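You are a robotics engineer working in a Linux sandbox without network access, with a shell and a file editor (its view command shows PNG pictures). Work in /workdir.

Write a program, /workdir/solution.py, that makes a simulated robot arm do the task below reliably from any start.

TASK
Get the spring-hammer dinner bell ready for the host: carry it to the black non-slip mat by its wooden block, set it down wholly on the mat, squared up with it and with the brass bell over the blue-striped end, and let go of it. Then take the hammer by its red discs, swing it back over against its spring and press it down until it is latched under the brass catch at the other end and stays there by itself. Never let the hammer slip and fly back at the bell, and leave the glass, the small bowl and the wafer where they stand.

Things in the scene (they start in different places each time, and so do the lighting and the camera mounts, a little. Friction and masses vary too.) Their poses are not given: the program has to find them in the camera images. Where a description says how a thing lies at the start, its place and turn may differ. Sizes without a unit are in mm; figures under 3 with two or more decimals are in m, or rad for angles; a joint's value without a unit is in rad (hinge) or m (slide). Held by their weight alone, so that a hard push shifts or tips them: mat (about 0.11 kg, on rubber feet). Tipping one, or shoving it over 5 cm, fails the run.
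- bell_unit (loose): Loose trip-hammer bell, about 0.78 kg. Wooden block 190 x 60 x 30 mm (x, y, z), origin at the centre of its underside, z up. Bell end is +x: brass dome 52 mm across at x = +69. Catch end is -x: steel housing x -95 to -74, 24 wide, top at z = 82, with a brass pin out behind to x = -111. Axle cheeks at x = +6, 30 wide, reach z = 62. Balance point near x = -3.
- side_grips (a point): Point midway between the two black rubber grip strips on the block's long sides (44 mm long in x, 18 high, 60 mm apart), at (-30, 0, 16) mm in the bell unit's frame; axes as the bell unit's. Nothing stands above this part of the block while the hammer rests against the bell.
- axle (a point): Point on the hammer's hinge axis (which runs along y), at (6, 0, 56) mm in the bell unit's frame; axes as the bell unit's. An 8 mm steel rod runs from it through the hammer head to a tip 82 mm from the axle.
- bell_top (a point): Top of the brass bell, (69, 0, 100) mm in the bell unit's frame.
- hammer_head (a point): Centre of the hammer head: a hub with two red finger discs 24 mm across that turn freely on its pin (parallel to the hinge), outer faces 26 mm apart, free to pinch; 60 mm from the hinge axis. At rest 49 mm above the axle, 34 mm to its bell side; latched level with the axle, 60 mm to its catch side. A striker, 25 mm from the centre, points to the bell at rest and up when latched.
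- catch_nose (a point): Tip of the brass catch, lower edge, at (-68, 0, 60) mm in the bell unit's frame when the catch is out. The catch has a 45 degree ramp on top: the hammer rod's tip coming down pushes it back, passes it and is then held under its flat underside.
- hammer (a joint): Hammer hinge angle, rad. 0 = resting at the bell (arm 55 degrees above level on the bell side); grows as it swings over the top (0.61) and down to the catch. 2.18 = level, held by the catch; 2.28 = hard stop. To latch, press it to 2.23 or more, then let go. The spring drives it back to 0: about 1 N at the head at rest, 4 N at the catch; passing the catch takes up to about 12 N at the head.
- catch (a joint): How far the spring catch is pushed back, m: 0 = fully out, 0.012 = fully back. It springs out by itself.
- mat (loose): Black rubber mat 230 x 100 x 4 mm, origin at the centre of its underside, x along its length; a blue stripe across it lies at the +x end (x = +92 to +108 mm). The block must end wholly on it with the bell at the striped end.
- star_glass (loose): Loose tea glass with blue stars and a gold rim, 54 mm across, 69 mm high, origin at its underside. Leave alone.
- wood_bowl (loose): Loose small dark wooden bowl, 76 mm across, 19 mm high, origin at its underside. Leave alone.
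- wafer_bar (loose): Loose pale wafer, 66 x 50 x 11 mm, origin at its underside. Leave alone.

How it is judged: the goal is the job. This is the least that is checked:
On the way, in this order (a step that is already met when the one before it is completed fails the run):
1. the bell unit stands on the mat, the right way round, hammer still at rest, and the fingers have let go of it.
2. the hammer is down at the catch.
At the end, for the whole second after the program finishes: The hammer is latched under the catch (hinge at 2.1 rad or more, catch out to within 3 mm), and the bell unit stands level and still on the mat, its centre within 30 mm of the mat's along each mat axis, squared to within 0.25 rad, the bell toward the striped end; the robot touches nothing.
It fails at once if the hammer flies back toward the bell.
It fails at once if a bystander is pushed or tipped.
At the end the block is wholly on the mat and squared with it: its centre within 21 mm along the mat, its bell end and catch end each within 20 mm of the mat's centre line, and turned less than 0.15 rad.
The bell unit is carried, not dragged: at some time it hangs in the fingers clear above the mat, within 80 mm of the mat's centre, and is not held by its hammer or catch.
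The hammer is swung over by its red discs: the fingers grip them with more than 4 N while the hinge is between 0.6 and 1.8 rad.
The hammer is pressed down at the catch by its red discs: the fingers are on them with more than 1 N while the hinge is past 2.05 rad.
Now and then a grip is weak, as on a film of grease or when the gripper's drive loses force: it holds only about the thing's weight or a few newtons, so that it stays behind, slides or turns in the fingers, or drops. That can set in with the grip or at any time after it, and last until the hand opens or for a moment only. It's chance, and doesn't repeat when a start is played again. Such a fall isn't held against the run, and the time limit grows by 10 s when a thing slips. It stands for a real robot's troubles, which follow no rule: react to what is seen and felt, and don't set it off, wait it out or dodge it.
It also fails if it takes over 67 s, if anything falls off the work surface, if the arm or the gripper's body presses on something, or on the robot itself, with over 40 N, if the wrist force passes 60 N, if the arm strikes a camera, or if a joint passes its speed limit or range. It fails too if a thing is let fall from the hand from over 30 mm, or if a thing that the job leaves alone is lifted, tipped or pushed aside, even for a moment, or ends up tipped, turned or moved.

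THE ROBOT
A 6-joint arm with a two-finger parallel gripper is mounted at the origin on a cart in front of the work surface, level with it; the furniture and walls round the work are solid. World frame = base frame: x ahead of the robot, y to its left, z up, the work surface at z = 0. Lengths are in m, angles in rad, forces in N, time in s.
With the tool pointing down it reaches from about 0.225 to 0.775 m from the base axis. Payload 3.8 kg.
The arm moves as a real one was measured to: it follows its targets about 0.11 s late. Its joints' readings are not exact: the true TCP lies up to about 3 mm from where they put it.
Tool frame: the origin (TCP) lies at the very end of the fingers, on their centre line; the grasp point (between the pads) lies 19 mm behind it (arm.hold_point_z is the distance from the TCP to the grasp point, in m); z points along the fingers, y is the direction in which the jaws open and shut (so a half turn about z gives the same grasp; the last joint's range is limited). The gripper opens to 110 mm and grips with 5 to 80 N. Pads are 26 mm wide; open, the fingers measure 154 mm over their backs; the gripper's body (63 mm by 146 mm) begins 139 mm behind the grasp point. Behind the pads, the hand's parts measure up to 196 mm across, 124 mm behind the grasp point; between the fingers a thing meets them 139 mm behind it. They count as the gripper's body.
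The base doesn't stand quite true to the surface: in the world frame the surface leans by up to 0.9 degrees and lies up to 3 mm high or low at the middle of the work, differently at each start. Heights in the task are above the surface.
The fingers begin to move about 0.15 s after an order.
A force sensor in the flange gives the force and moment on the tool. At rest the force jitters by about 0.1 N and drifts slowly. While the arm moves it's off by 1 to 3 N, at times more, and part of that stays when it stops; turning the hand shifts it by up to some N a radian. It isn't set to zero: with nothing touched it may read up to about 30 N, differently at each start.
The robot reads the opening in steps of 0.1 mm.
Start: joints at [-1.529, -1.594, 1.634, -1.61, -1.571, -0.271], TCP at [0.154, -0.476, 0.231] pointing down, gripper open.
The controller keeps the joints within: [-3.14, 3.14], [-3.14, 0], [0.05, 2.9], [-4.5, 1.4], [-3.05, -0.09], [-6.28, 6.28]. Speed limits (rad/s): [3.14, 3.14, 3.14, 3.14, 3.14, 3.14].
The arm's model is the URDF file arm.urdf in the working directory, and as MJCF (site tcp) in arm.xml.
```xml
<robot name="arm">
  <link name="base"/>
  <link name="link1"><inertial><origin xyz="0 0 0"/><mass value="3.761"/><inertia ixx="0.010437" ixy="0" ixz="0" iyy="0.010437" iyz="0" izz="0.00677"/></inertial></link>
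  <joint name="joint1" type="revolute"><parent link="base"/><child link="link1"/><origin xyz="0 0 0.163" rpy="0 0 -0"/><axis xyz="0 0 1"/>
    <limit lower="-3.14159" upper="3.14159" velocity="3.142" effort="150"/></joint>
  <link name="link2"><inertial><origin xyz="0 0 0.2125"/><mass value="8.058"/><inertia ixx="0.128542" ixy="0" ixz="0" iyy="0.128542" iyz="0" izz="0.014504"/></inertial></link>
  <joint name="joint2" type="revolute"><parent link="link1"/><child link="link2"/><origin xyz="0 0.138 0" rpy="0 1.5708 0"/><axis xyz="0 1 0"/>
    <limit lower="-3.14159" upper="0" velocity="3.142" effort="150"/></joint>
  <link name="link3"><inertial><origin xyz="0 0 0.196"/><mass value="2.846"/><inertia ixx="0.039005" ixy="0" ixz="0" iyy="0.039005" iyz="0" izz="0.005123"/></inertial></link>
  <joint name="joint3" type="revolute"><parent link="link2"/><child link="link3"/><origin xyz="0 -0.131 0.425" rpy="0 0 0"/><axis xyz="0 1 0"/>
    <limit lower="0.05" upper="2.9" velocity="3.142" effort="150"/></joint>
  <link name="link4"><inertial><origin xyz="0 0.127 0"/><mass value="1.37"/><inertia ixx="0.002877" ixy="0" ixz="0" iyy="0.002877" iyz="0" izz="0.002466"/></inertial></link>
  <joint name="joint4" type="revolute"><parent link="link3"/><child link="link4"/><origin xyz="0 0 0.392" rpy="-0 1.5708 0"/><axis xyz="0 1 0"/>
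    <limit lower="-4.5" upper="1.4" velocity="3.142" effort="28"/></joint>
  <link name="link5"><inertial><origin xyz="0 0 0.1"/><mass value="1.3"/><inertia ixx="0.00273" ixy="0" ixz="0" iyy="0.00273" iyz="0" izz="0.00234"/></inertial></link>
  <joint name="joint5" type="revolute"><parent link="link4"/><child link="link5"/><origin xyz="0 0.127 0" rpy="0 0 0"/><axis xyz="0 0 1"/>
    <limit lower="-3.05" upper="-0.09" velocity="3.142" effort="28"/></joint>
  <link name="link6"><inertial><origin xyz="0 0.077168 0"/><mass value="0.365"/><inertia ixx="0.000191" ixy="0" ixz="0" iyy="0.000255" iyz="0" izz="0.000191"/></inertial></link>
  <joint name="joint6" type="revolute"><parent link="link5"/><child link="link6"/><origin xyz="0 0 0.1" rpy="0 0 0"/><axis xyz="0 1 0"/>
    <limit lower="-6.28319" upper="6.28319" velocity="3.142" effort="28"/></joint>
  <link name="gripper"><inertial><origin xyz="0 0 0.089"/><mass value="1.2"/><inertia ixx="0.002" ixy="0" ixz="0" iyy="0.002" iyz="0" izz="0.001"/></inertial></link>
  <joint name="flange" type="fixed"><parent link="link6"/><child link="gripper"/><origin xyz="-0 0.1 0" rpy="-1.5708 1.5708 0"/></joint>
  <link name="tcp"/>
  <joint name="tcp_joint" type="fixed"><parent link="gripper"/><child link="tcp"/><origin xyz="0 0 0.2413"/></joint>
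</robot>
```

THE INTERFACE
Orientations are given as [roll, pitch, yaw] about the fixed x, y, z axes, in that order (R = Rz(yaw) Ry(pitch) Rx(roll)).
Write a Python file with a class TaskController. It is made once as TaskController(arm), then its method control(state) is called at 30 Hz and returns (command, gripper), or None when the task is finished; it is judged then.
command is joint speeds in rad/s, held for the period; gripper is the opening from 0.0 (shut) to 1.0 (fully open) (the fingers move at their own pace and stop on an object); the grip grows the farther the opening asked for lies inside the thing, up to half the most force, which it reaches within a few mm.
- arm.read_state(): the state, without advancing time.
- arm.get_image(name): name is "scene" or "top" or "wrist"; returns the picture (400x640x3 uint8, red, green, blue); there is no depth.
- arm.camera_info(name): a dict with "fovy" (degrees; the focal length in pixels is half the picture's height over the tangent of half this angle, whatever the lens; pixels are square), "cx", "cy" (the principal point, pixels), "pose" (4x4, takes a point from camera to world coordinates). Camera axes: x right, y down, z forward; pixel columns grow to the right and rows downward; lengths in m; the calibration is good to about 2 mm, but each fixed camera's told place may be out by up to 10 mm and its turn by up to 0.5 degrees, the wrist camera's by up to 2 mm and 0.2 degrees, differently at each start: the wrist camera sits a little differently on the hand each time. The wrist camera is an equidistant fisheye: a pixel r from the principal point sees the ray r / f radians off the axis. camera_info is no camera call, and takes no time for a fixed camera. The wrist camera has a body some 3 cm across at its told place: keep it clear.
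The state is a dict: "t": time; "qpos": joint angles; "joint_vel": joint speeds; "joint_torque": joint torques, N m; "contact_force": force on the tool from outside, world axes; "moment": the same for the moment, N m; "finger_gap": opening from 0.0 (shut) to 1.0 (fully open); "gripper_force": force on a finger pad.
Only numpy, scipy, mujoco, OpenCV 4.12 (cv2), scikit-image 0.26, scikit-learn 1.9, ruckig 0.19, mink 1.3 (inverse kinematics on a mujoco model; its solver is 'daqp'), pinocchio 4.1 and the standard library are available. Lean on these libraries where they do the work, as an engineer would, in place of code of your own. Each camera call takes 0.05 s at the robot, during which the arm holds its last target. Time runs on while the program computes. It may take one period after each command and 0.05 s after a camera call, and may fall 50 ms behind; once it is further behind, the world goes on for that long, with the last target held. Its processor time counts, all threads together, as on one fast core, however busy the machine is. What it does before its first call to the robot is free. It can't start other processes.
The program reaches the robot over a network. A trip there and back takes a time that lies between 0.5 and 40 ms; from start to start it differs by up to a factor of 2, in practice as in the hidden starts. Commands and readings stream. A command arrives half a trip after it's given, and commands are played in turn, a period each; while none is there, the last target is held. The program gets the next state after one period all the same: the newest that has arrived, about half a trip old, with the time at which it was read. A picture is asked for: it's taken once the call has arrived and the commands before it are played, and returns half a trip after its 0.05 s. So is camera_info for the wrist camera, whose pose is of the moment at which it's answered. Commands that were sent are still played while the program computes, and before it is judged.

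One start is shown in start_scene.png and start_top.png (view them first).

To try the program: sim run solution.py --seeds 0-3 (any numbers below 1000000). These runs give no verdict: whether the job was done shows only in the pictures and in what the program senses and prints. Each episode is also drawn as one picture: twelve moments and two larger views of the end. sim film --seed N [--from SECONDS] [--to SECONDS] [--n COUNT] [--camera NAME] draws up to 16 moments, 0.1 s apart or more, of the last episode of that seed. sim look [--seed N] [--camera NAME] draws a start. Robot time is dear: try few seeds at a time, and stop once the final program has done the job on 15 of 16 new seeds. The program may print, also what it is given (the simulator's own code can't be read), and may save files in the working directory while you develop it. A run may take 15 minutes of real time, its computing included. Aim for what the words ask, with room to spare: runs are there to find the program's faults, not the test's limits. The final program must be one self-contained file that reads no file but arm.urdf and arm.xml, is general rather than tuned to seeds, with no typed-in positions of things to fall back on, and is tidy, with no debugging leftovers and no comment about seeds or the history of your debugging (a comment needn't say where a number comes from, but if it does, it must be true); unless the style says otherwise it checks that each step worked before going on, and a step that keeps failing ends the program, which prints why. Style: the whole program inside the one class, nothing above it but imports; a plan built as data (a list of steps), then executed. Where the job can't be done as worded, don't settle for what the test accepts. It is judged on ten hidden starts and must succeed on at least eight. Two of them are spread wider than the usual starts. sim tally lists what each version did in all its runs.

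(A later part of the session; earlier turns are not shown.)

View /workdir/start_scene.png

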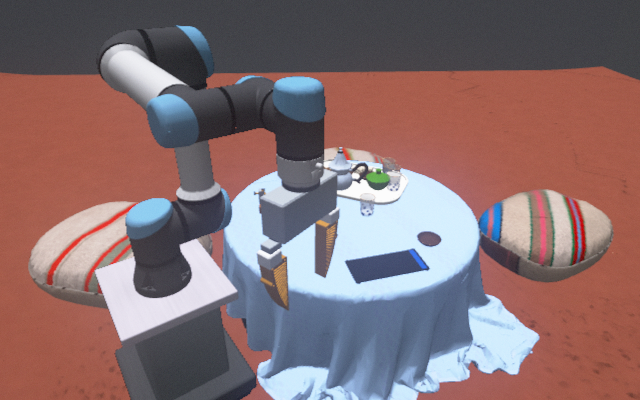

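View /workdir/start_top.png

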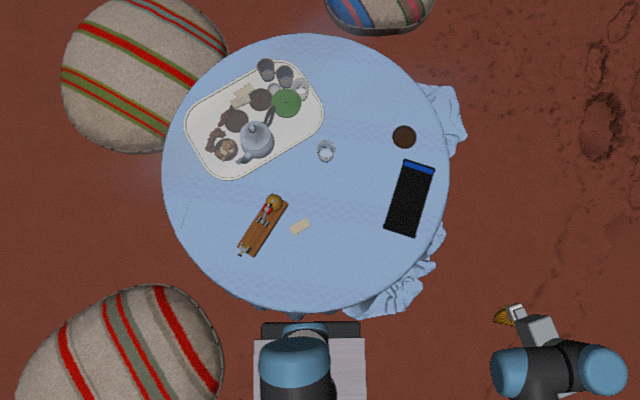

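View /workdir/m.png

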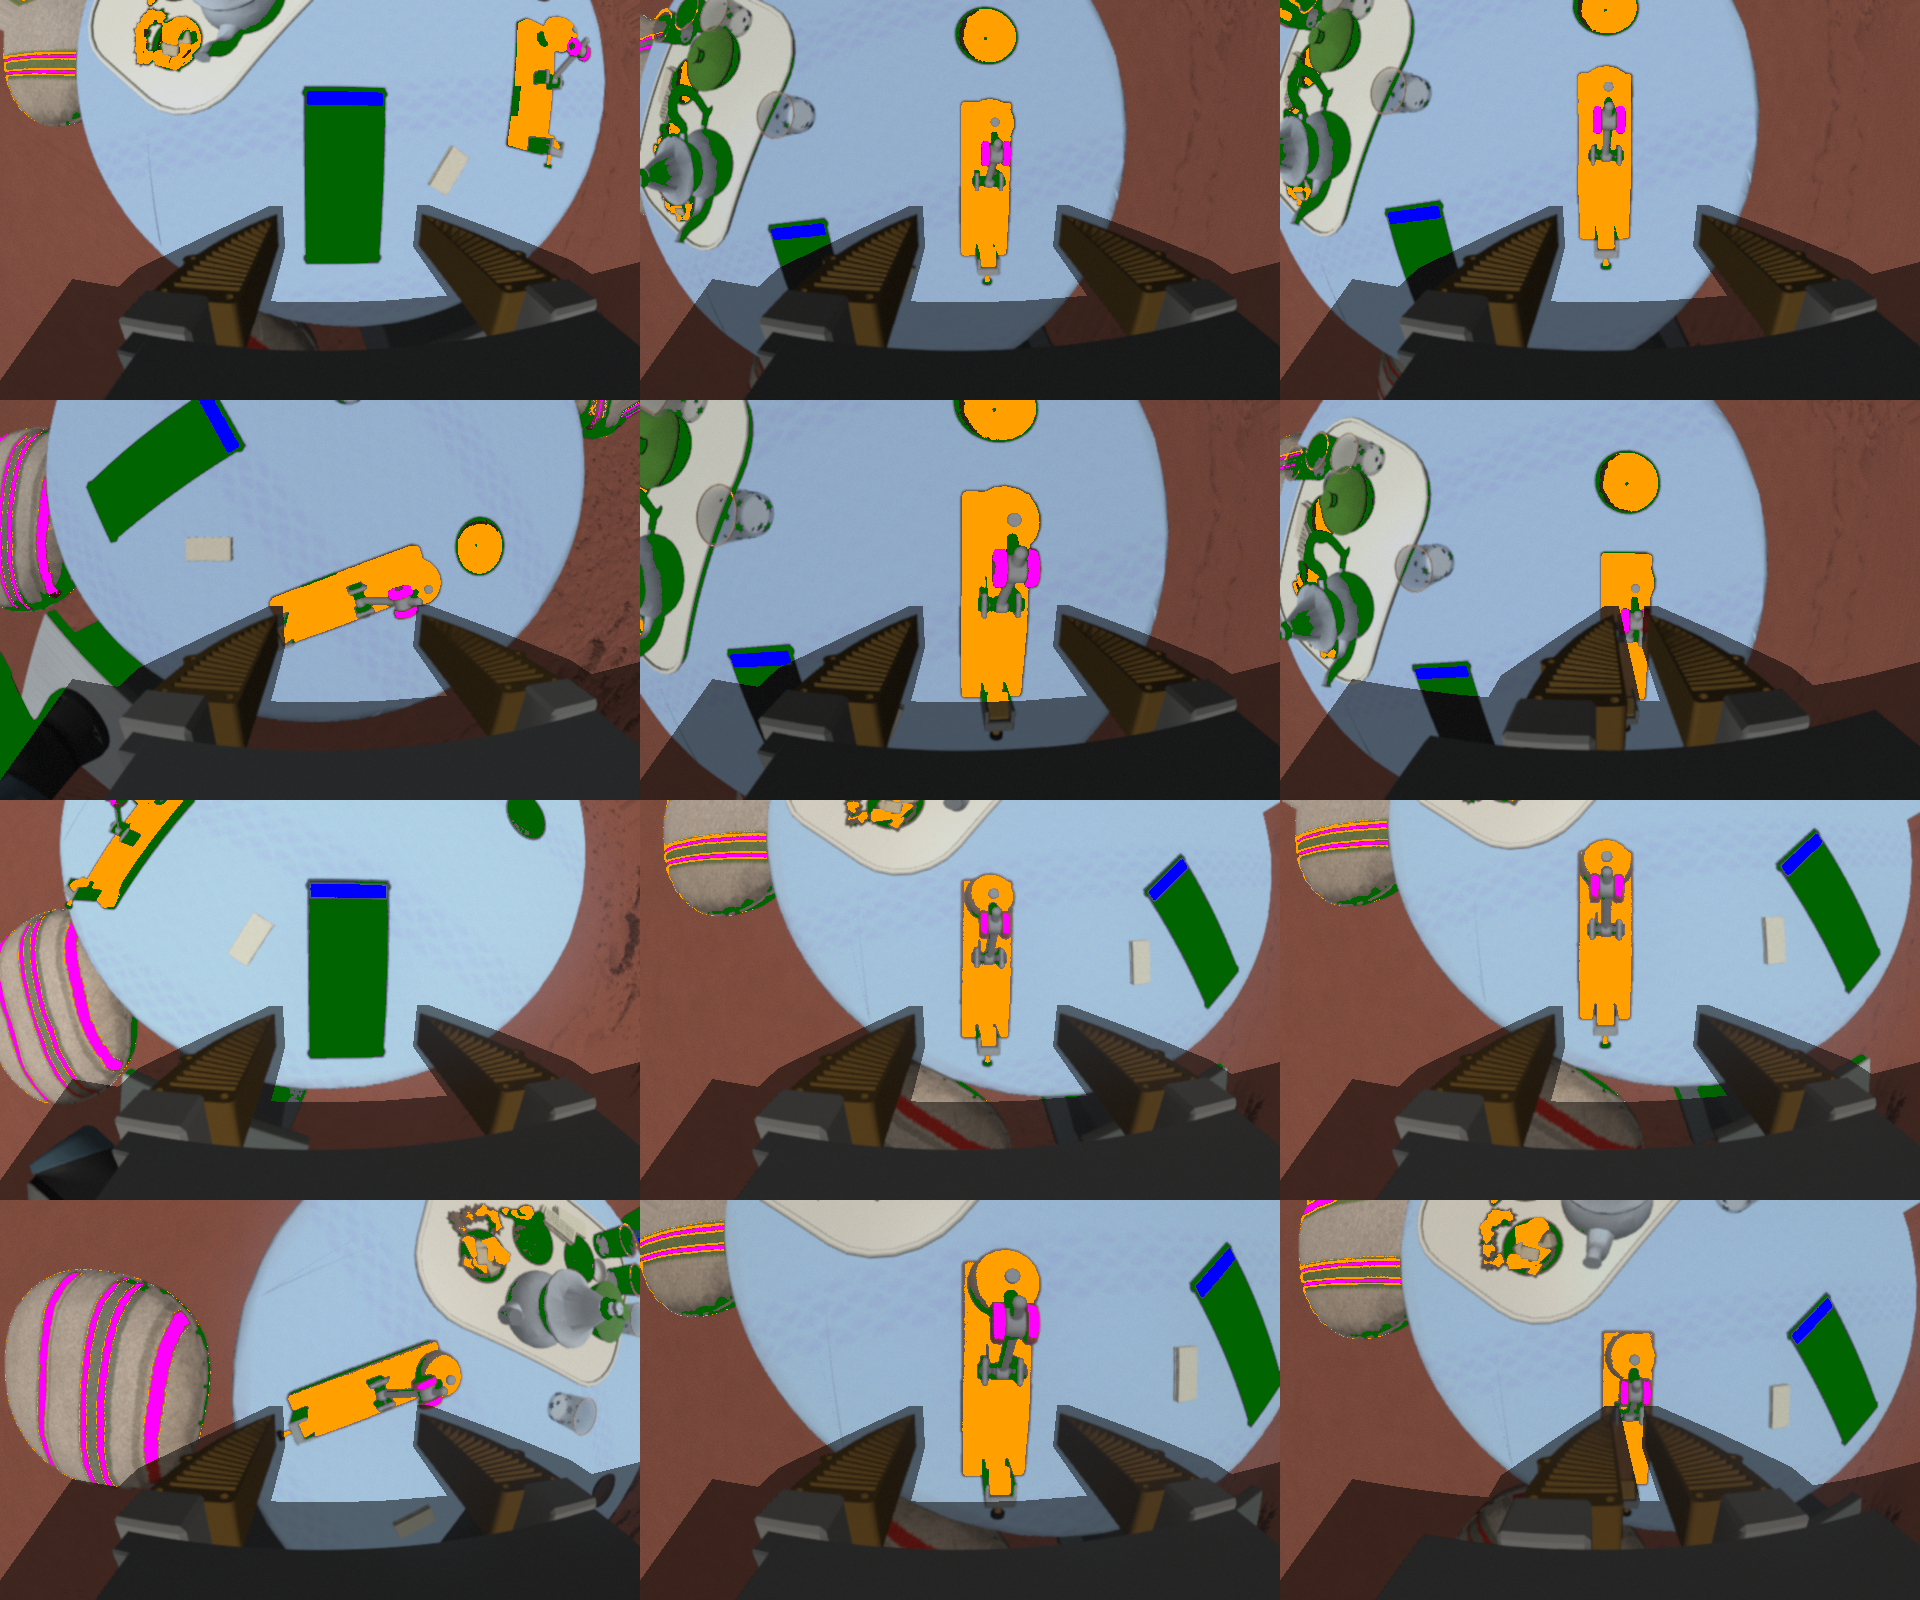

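```bash
cd /workdir; cat > off2.py <<'E'
exec(open('off.py').read().split('out=[]')[0])
import cProfile,pstats
out=[]
for f in sorted(glob.glob('d/p1_*')):
    o,p,l=pickle.load(open(f,'rb'))
    a=Arm(); a.st=p[1][4]; a.ci={'top':p[0][2],'wrist':p[1][2]}; c=TC(a)
    for x in (p[3],p[5]):
        a.im=x[1]; c.state=x[4]; v=c._picture('wrist'); T=c._fit_unit(v,c._spot_unit(v),0)
        T[2,3]=-0.002
        ctr=c._project(v,T[None,:3,3])[0].astype(int)
        print(x[1][ctr[1]+60,ctr[0]-48:ctr[0]-18].T); print(x[1][ctr[1]+60,ctr[0]+18:ctr[0]+48].T)
        k=5; x0,y0=ctr[0]-50,max(ctr[1]-125,0)
        im=cv2.resize(x[1][y0:y0+260,x0:x0+100,::-1],None,fx=k,fy=k,interpolation=cv2.INTER_CUBIC)
        pts=np.array([[u,w,.03] for u in np.linspace(-.095,.095,20) for w in (-.03,.03)]+[[u,w,.03] for u in (-.095,.095) for w in np.linspace(-.03,.03,9)]); pts=np.vstack([pts,c._discs(0)])
        for q in c._project(v,c._apply(T,pts)): cv2.circle(im,tuple(((q-[x0,y0]+.5)*k).astype(int)),1,(0,255,0),-1)
        out.append(im)
cv2.imwrite('m.png',np.hstack(out))
cProfile.run("c._fit_unit(c._picture('wrist'),c._spot_unit(v),0)",'pr'); pstats.Stats('pr').sort_stats('cumtime').print_stats(14)
E
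python off2.py
```

View /workdir/m.png

```text
fit [ 522.62 -193.78  -11.39    1.31    0.58  -26.09] [145, 30] 0.21
[[ 76  79 117 145 155 154 154 155 156 152 157 155 155 156 155 153 153 153 155 153 155 155 149 132 130 132 132 137 139 140]
 [ 75  83 135 172 183 184 182 184 183 180 185 182 184 183 181 180 181 180 182 180 181 181 171 134 105  96  92  99 100  99]
 [ 75  91 153 200 213 214 213 214 214 212 214 214 214 214 214 212 213 213 213 213 214 213 200 147  93  64  58  62  65  65]]
[[140 141 142 142 136 140 132 121 108 118 136 151 154 154 153 154 156 156 154 156 154 155 155 156 155 153 154 156 157 155]
 [101 101 101 102  97 100  93  85  90 124 156 176 181 181 181 183 184 183 181 183 182 182 181 181 182 180 180 183 185 183]
 [ 64  65  65  66  60  66  61  55  77 134 180 207 212 213 213 213 214 213 213 214 213 213 212 213 214 212 212 214 214 214]]
fit [ 521.13 -194.12  -11.61    1.69    0.41  -26.13] [140, 28] 0.19
[[144 141 146 141 145 144 146 144 146 144 146 147 148 145 140 124  98 104 122 127 129 131 131 129 130 128 130 129 129 128]
 [169 166 171 169 172 168 172 170 172 173 173 172 173 169 165 143  99  77  87  92  92  92  94  90  94  92  94  93  92  93]
 [199 197 200 196 201 198 199 198 199 200 200 200 201 197 193 166 108  58  57  59  58  60  61  57  60  58  61  58  60  61]]
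[[128 129 130 129 128 129 133 133 130 129 127 124 124 109 106 118 130 143 144 144 143 148 146 145 143 147 144 144 144 145]
 [ 92  93  93  92  89  92  94  96  93  91  91  89  90  76  90 129 153 169 172 170 171 173 172 172 171 176 171 169 171 170]
 [ 59  60  59  59  58  60  61  63  59  60  60  58  60  48  87 148 180 197 198 199 199 202 200 200 199 202 199 199 201 198]]
fit [492.19 215.67  -8.37  -0.42   1.51 -21.44] [107, 18] 0.23
[[161 160 162 165 160 162 162 161 160 163 162 163 165 164 161 162 164 162 163 163 163 157 135 126 133 139 144 145 144 147]
 [192 189 191 192 189 192 193 193 190 196 193 194 197 195 192 192 194 192 193 193 194 182 136 100  99 102 107 106 107 107]
 [218 217 218 219 216 218 218 218 216 219 217 218 219 219 218 218 218 218 218 218 218 206 149  93  80  81  83  80  82  85]]
[[139 142 147 147 148 149 150 145 137 137 144 157 160 160 162 162 161 164 163 161 163 164 160 161 163 159 161 161 163 160]
 [103 104 109 109 108 110 113 108 108 128 161 183 190 190 192 191 190 194 192 190 193 194 190 192 192 192 191 192 193 190]
 [ 85  85  89  87  85  87  90  87  94 134 182 211 216 217 218 217 217 218 218 217 218 219 216 216 217 217 217 217 218 216]]
fit [490.34 215.62 -10.44   0.66   2.44 -21.52] [101, 23] 0.34
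[[152 151 151 151 150 153 153 151 150 151 151 150 150 152 141 115  95 102 113 122 129 131 134 135 139 136 134 132 132 131]
 [179 179 180 180 177 181 180 180 179 180 179 179 179 180 168 131  91  77  84  89  93  96  98  98 100  97  95  96  96  96]
 [208 207 206 207 206 208 206 207 206 206 205 205 205 205 193 148  97  66  64  69  69  73  75  75  76  73  70  73  75  75]]
[[129 126 129 128 127 126 128 129 131 134 137 138 139 139 135 135 128 115 123 140 149 151 151 151 152 151 149 148 151 153]
 [ 93  92  95  93  92  92  92  93  95  97 100 102 102 100  96  97  95 101 136 161 175 177 180 178 179 178 176 176 178 178]
 [ 72  69  74  72  73  71  72  72  76  75  78  77  78  76  73  76  77 101 153 185 201 203 204 204 205 205 202 202 204 204]]
fit [490.34 215.62 -10.44   0.66   2.44 -21.52] [101, 23] 0.34
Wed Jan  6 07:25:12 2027    pr

         27333 function calls (27301 primitive calls) in 0.692 seconds

   Ordered by: cumulative time
   List reduced from 340 to 14 due to restriction <14>

   ncalls  tottime  percall  cumtime  percall filename:lineno(function)
        1    0.000    0.000    0.692    0.692 {built-in method builtins.exec}
        1    0.000    0.000    0.692    0.692 <string>:1(<module>)
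        1    0.000    0.000    0.594    0.594 /workdir/solution.py:625(_spot_unit)
        1    0.000    0.000    0.594    0.594 /workdir/solution.py:607(_spot)
        1    0.009    0.009    0.592    0.592 /workdir/solution.py:592(_best_rectangle)
       36    0.555    0.015    0.555    0.015 {filter2D}
        1    0.000    0.000    0.090    0.090 /workdir/solution.py:652(_fit_unit)
        1    0.001    0.001    0.090    0.090 /workdir/solution.py:655(_fit)
```

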